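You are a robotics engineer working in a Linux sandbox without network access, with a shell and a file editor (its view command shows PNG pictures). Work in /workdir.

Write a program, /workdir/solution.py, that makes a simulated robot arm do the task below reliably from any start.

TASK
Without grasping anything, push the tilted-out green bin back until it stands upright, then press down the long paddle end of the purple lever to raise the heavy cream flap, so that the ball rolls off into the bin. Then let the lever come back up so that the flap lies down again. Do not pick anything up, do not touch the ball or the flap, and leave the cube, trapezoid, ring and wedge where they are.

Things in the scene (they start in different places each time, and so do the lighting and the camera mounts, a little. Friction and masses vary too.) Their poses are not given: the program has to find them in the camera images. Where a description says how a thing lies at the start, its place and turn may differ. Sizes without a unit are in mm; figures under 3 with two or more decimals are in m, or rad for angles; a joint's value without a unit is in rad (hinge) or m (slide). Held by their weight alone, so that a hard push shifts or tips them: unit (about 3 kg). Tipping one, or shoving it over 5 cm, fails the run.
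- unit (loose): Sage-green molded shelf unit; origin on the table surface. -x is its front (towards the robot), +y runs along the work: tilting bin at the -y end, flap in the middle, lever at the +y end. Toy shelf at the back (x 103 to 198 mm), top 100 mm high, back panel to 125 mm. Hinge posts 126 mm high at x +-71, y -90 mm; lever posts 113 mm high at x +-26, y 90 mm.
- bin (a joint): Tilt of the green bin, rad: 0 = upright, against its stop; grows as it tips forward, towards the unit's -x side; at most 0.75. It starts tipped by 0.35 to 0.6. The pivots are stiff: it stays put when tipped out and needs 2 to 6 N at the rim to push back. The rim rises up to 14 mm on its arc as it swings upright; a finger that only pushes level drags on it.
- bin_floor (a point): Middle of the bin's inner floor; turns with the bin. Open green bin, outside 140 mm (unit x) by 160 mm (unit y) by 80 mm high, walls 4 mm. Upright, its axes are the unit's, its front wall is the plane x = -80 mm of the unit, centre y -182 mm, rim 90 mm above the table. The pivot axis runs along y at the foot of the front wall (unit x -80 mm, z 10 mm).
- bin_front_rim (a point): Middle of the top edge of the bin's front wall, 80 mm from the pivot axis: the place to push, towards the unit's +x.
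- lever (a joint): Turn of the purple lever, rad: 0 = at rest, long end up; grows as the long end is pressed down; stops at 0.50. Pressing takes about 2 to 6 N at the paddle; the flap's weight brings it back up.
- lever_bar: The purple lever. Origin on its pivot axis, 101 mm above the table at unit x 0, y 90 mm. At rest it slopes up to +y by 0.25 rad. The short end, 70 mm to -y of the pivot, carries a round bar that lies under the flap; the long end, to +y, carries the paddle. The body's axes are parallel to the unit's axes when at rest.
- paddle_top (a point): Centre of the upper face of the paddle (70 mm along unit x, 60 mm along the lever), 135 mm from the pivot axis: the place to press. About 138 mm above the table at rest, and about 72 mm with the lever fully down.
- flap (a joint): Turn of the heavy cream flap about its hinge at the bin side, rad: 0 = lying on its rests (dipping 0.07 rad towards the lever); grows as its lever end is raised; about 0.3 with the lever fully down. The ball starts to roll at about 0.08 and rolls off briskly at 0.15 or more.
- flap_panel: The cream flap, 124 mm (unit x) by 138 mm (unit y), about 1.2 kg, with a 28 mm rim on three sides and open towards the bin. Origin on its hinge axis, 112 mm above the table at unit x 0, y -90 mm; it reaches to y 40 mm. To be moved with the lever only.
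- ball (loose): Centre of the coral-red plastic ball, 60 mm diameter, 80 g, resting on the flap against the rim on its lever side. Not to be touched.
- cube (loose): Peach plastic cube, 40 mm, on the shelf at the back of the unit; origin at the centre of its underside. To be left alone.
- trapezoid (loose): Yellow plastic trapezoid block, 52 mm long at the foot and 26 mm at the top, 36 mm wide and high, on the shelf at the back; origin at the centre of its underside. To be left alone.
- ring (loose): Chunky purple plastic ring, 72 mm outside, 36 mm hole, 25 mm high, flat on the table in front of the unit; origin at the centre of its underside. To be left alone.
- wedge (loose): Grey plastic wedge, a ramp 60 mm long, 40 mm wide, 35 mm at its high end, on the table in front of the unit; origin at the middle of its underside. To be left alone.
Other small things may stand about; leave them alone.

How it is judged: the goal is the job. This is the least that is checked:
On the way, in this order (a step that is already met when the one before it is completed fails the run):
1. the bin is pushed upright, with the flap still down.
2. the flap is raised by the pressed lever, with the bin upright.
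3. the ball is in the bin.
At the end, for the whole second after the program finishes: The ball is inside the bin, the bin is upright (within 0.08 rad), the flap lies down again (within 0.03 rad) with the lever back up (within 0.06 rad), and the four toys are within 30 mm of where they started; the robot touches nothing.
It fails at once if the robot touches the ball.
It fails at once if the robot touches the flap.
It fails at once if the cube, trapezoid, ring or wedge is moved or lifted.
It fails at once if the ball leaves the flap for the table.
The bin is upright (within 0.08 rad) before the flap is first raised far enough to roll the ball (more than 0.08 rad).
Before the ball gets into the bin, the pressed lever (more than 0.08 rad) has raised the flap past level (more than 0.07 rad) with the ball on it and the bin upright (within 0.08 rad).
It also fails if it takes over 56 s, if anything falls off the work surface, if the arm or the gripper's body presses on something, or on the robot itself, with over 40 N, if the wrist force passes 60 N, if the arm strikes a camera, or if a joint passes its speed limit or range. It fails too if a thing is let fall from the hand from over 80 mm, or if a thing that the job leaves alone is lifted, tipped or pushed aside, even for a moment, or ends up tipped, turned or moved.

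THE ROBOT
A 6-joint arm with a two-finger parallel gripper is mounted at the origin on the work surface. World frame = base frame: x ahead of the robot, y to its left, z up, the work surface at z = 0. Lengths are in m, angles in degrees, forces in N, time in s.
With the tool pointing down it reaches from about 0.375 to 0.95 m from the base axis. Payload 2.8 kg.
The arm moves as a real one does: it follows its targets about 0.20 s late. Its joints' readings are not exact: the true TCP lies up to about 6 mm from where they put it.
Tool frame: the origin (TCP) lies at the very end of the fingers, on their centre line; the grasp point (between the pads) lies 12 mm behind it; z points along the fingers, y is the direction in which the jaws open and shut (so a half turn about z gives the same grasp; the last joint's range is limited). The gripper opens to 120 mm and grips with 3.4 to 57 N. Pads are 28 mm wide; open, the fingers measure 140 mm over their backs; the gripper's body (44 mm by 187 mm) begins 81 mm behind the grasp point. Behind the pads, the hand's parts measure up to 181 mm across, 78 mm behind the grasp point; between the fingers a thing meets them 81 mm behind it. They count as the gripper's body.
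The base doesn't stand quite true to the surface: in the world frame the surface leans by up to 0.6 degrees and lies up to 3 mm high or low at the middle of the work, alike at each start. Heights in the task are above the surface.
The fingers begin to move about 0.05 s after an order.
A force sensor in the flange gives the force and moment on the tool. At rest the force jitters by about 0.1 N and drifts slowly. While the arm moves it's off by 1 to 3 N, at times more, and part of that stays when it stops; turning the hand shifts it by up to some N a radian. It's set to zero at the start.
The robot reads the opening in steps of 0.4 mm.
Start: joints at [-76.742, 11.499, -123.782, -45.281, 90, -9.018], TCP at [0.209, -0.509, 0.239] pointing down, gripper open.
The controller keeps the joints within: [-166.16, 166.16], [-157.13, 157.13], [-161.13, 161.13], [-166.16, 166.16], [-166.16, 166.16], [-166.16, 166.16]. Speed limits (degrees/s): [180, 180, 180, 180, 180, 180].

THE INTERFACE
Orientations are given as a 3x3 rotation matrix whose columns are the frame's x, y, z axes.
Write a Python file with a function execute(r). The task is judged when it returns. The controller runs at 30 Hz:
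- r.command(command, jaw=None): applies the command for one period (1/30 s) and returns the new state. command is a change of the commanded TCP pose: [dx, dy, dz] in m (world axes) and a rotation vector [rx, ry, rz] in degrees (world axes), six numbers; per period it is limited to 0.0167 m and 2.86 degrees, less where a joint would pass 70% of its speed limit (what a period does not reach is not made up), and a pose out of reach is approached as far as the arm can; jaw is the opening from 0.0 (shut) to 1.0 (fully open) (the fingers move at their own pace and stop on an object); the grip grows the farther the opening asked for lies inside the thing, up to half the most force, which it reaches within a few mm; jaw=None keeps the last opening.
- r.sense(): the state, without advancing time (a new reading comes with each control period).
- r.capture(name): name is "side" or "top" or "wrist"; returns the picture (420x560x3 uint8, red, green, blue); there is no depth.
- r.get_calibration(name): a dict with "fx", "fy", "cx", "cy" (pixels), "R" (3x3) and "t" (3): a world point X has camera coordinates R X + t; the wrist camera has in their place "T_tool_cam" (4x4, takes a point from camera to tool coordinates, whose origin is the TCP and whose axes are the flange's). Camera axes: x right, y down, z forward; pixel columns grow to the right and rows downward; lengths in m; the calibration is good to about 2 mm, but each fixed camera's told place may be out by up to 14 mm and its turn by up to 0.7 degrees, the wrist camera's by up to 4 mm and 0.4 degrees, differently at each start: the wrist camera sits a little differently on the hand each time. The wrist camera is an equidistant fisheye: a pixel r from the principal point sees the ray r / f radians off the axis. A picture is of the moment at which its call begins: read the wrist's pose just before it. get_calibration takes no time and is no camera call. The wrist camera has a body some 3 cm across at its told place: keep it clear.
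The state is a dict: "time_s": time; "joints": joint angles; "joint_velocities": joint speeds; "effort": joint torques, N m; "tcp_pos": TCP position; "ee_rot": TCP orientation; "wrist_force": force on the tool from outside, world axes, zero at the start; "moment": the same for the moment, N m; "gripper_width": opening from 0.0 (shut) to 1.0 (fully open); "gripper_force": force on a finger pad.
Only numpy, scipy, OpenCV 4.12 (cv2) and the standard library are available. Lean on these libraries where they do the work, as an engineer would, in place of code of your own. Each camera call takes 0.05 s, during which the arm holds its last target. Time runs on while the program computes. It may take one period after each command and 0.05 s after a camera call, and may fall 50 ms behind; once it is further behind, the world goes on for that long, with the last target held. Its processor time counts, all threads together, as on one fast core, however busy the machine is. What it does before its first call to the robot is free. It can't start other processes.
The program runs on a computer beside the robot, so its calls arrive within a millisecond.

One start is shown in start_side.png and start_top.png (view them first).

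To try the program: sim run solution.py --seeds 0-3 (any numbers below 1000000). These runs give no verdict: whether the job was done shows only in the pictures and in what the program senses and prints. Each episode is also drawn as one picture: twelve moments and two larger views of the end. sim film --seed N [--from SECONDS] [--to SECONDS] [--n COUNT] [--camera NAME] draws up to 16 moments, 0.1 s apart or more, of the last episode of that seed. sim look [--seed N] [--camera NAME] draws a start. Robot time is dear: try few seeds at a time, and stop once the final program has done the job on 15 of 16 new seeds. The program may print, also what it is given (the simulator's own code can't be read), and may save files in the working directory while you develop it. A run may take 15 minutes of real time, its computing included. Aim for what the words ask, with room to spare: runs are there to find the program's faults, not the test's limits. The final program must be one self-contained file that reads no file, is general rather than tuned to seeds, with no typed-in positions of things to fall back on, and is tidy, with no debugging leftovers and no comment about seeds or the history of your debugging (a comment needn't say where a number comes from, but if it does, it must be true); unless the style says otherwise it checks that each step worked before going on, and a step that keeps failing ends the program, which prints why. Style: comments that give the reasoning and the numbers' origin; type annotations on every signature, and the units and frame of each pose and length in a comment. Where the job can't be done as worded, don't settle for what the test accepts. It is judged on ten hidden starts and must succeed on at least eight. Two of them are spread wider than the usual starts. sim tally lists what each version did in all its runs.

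View /workdir/start_side.png

View /workdir/start_top.png

```bash
cd /workdir; ls -la; sim --help; python3 -c "import sys,scipy,cv2,numpy;print(sys.version,scipy.__version__,cv2.__version__,numpy.__version__)"; nproc
```

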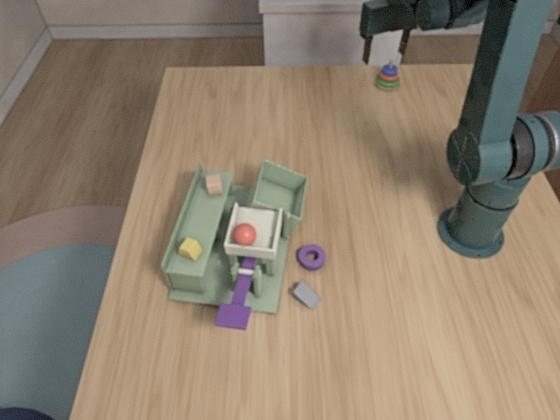

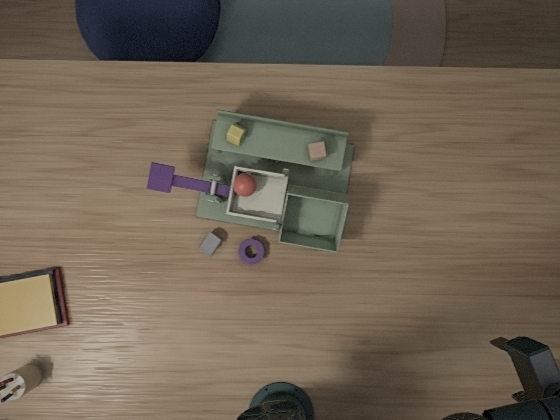

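```text
total 584
drwxr-xr-x  3 agent agent   4096 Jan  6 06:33 .
drwxr-xr-x 23 root  root    4096 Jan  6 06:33 ..
drwxr-xr-x  2 agent agent   4096 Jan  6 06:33 pics
-rw-r--r--  1 agent agent 299516 Jan  1  1970 start_side.png
-rw-r--r--  1 agent agent 279208 Jan  1  1970 start_top.png
usage: sim [-h] {run,look,film,tally} ...

positional arguments:
  {run,look,film,tally}

options:
  -h, --help            show this help message and exit
3.13.15 (main, Aug  5 2026, 12:25:43) [GCC 15.3.0] 1.16.1 4.12.0 2.3.5
4
```

```bash
cd /workdir; for c in run look film tally; do sim $c --help; done; ls pics; sim tally
```

```text
usage: sim run [-h] [--seeds SEEDS] [--film] program

positional arguments:
  program

options:
  -h, --help     show this help message and exit
  --seeds SEEDS
  --film
usage: sim look [-h] [--seed SEED] [--camera CAMERA]

options:
  -h, --help       show this help message and exit
  --seed SEED
  --camera CAMERA
usage: sim film [-h] [--seed SEED] [--from START] [--to STOP] [--n N]
                [--camera CAMERA]

options:
  -h, --help       show this help message and exit
  --seed SEED
  --from START
  --to STOP
  --n N
  --camera CAMERA
usage: sim tally [-h] [program]

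positional arguments:
  program

options:
  -h, --help  show this help message and exit
no runs yet
```

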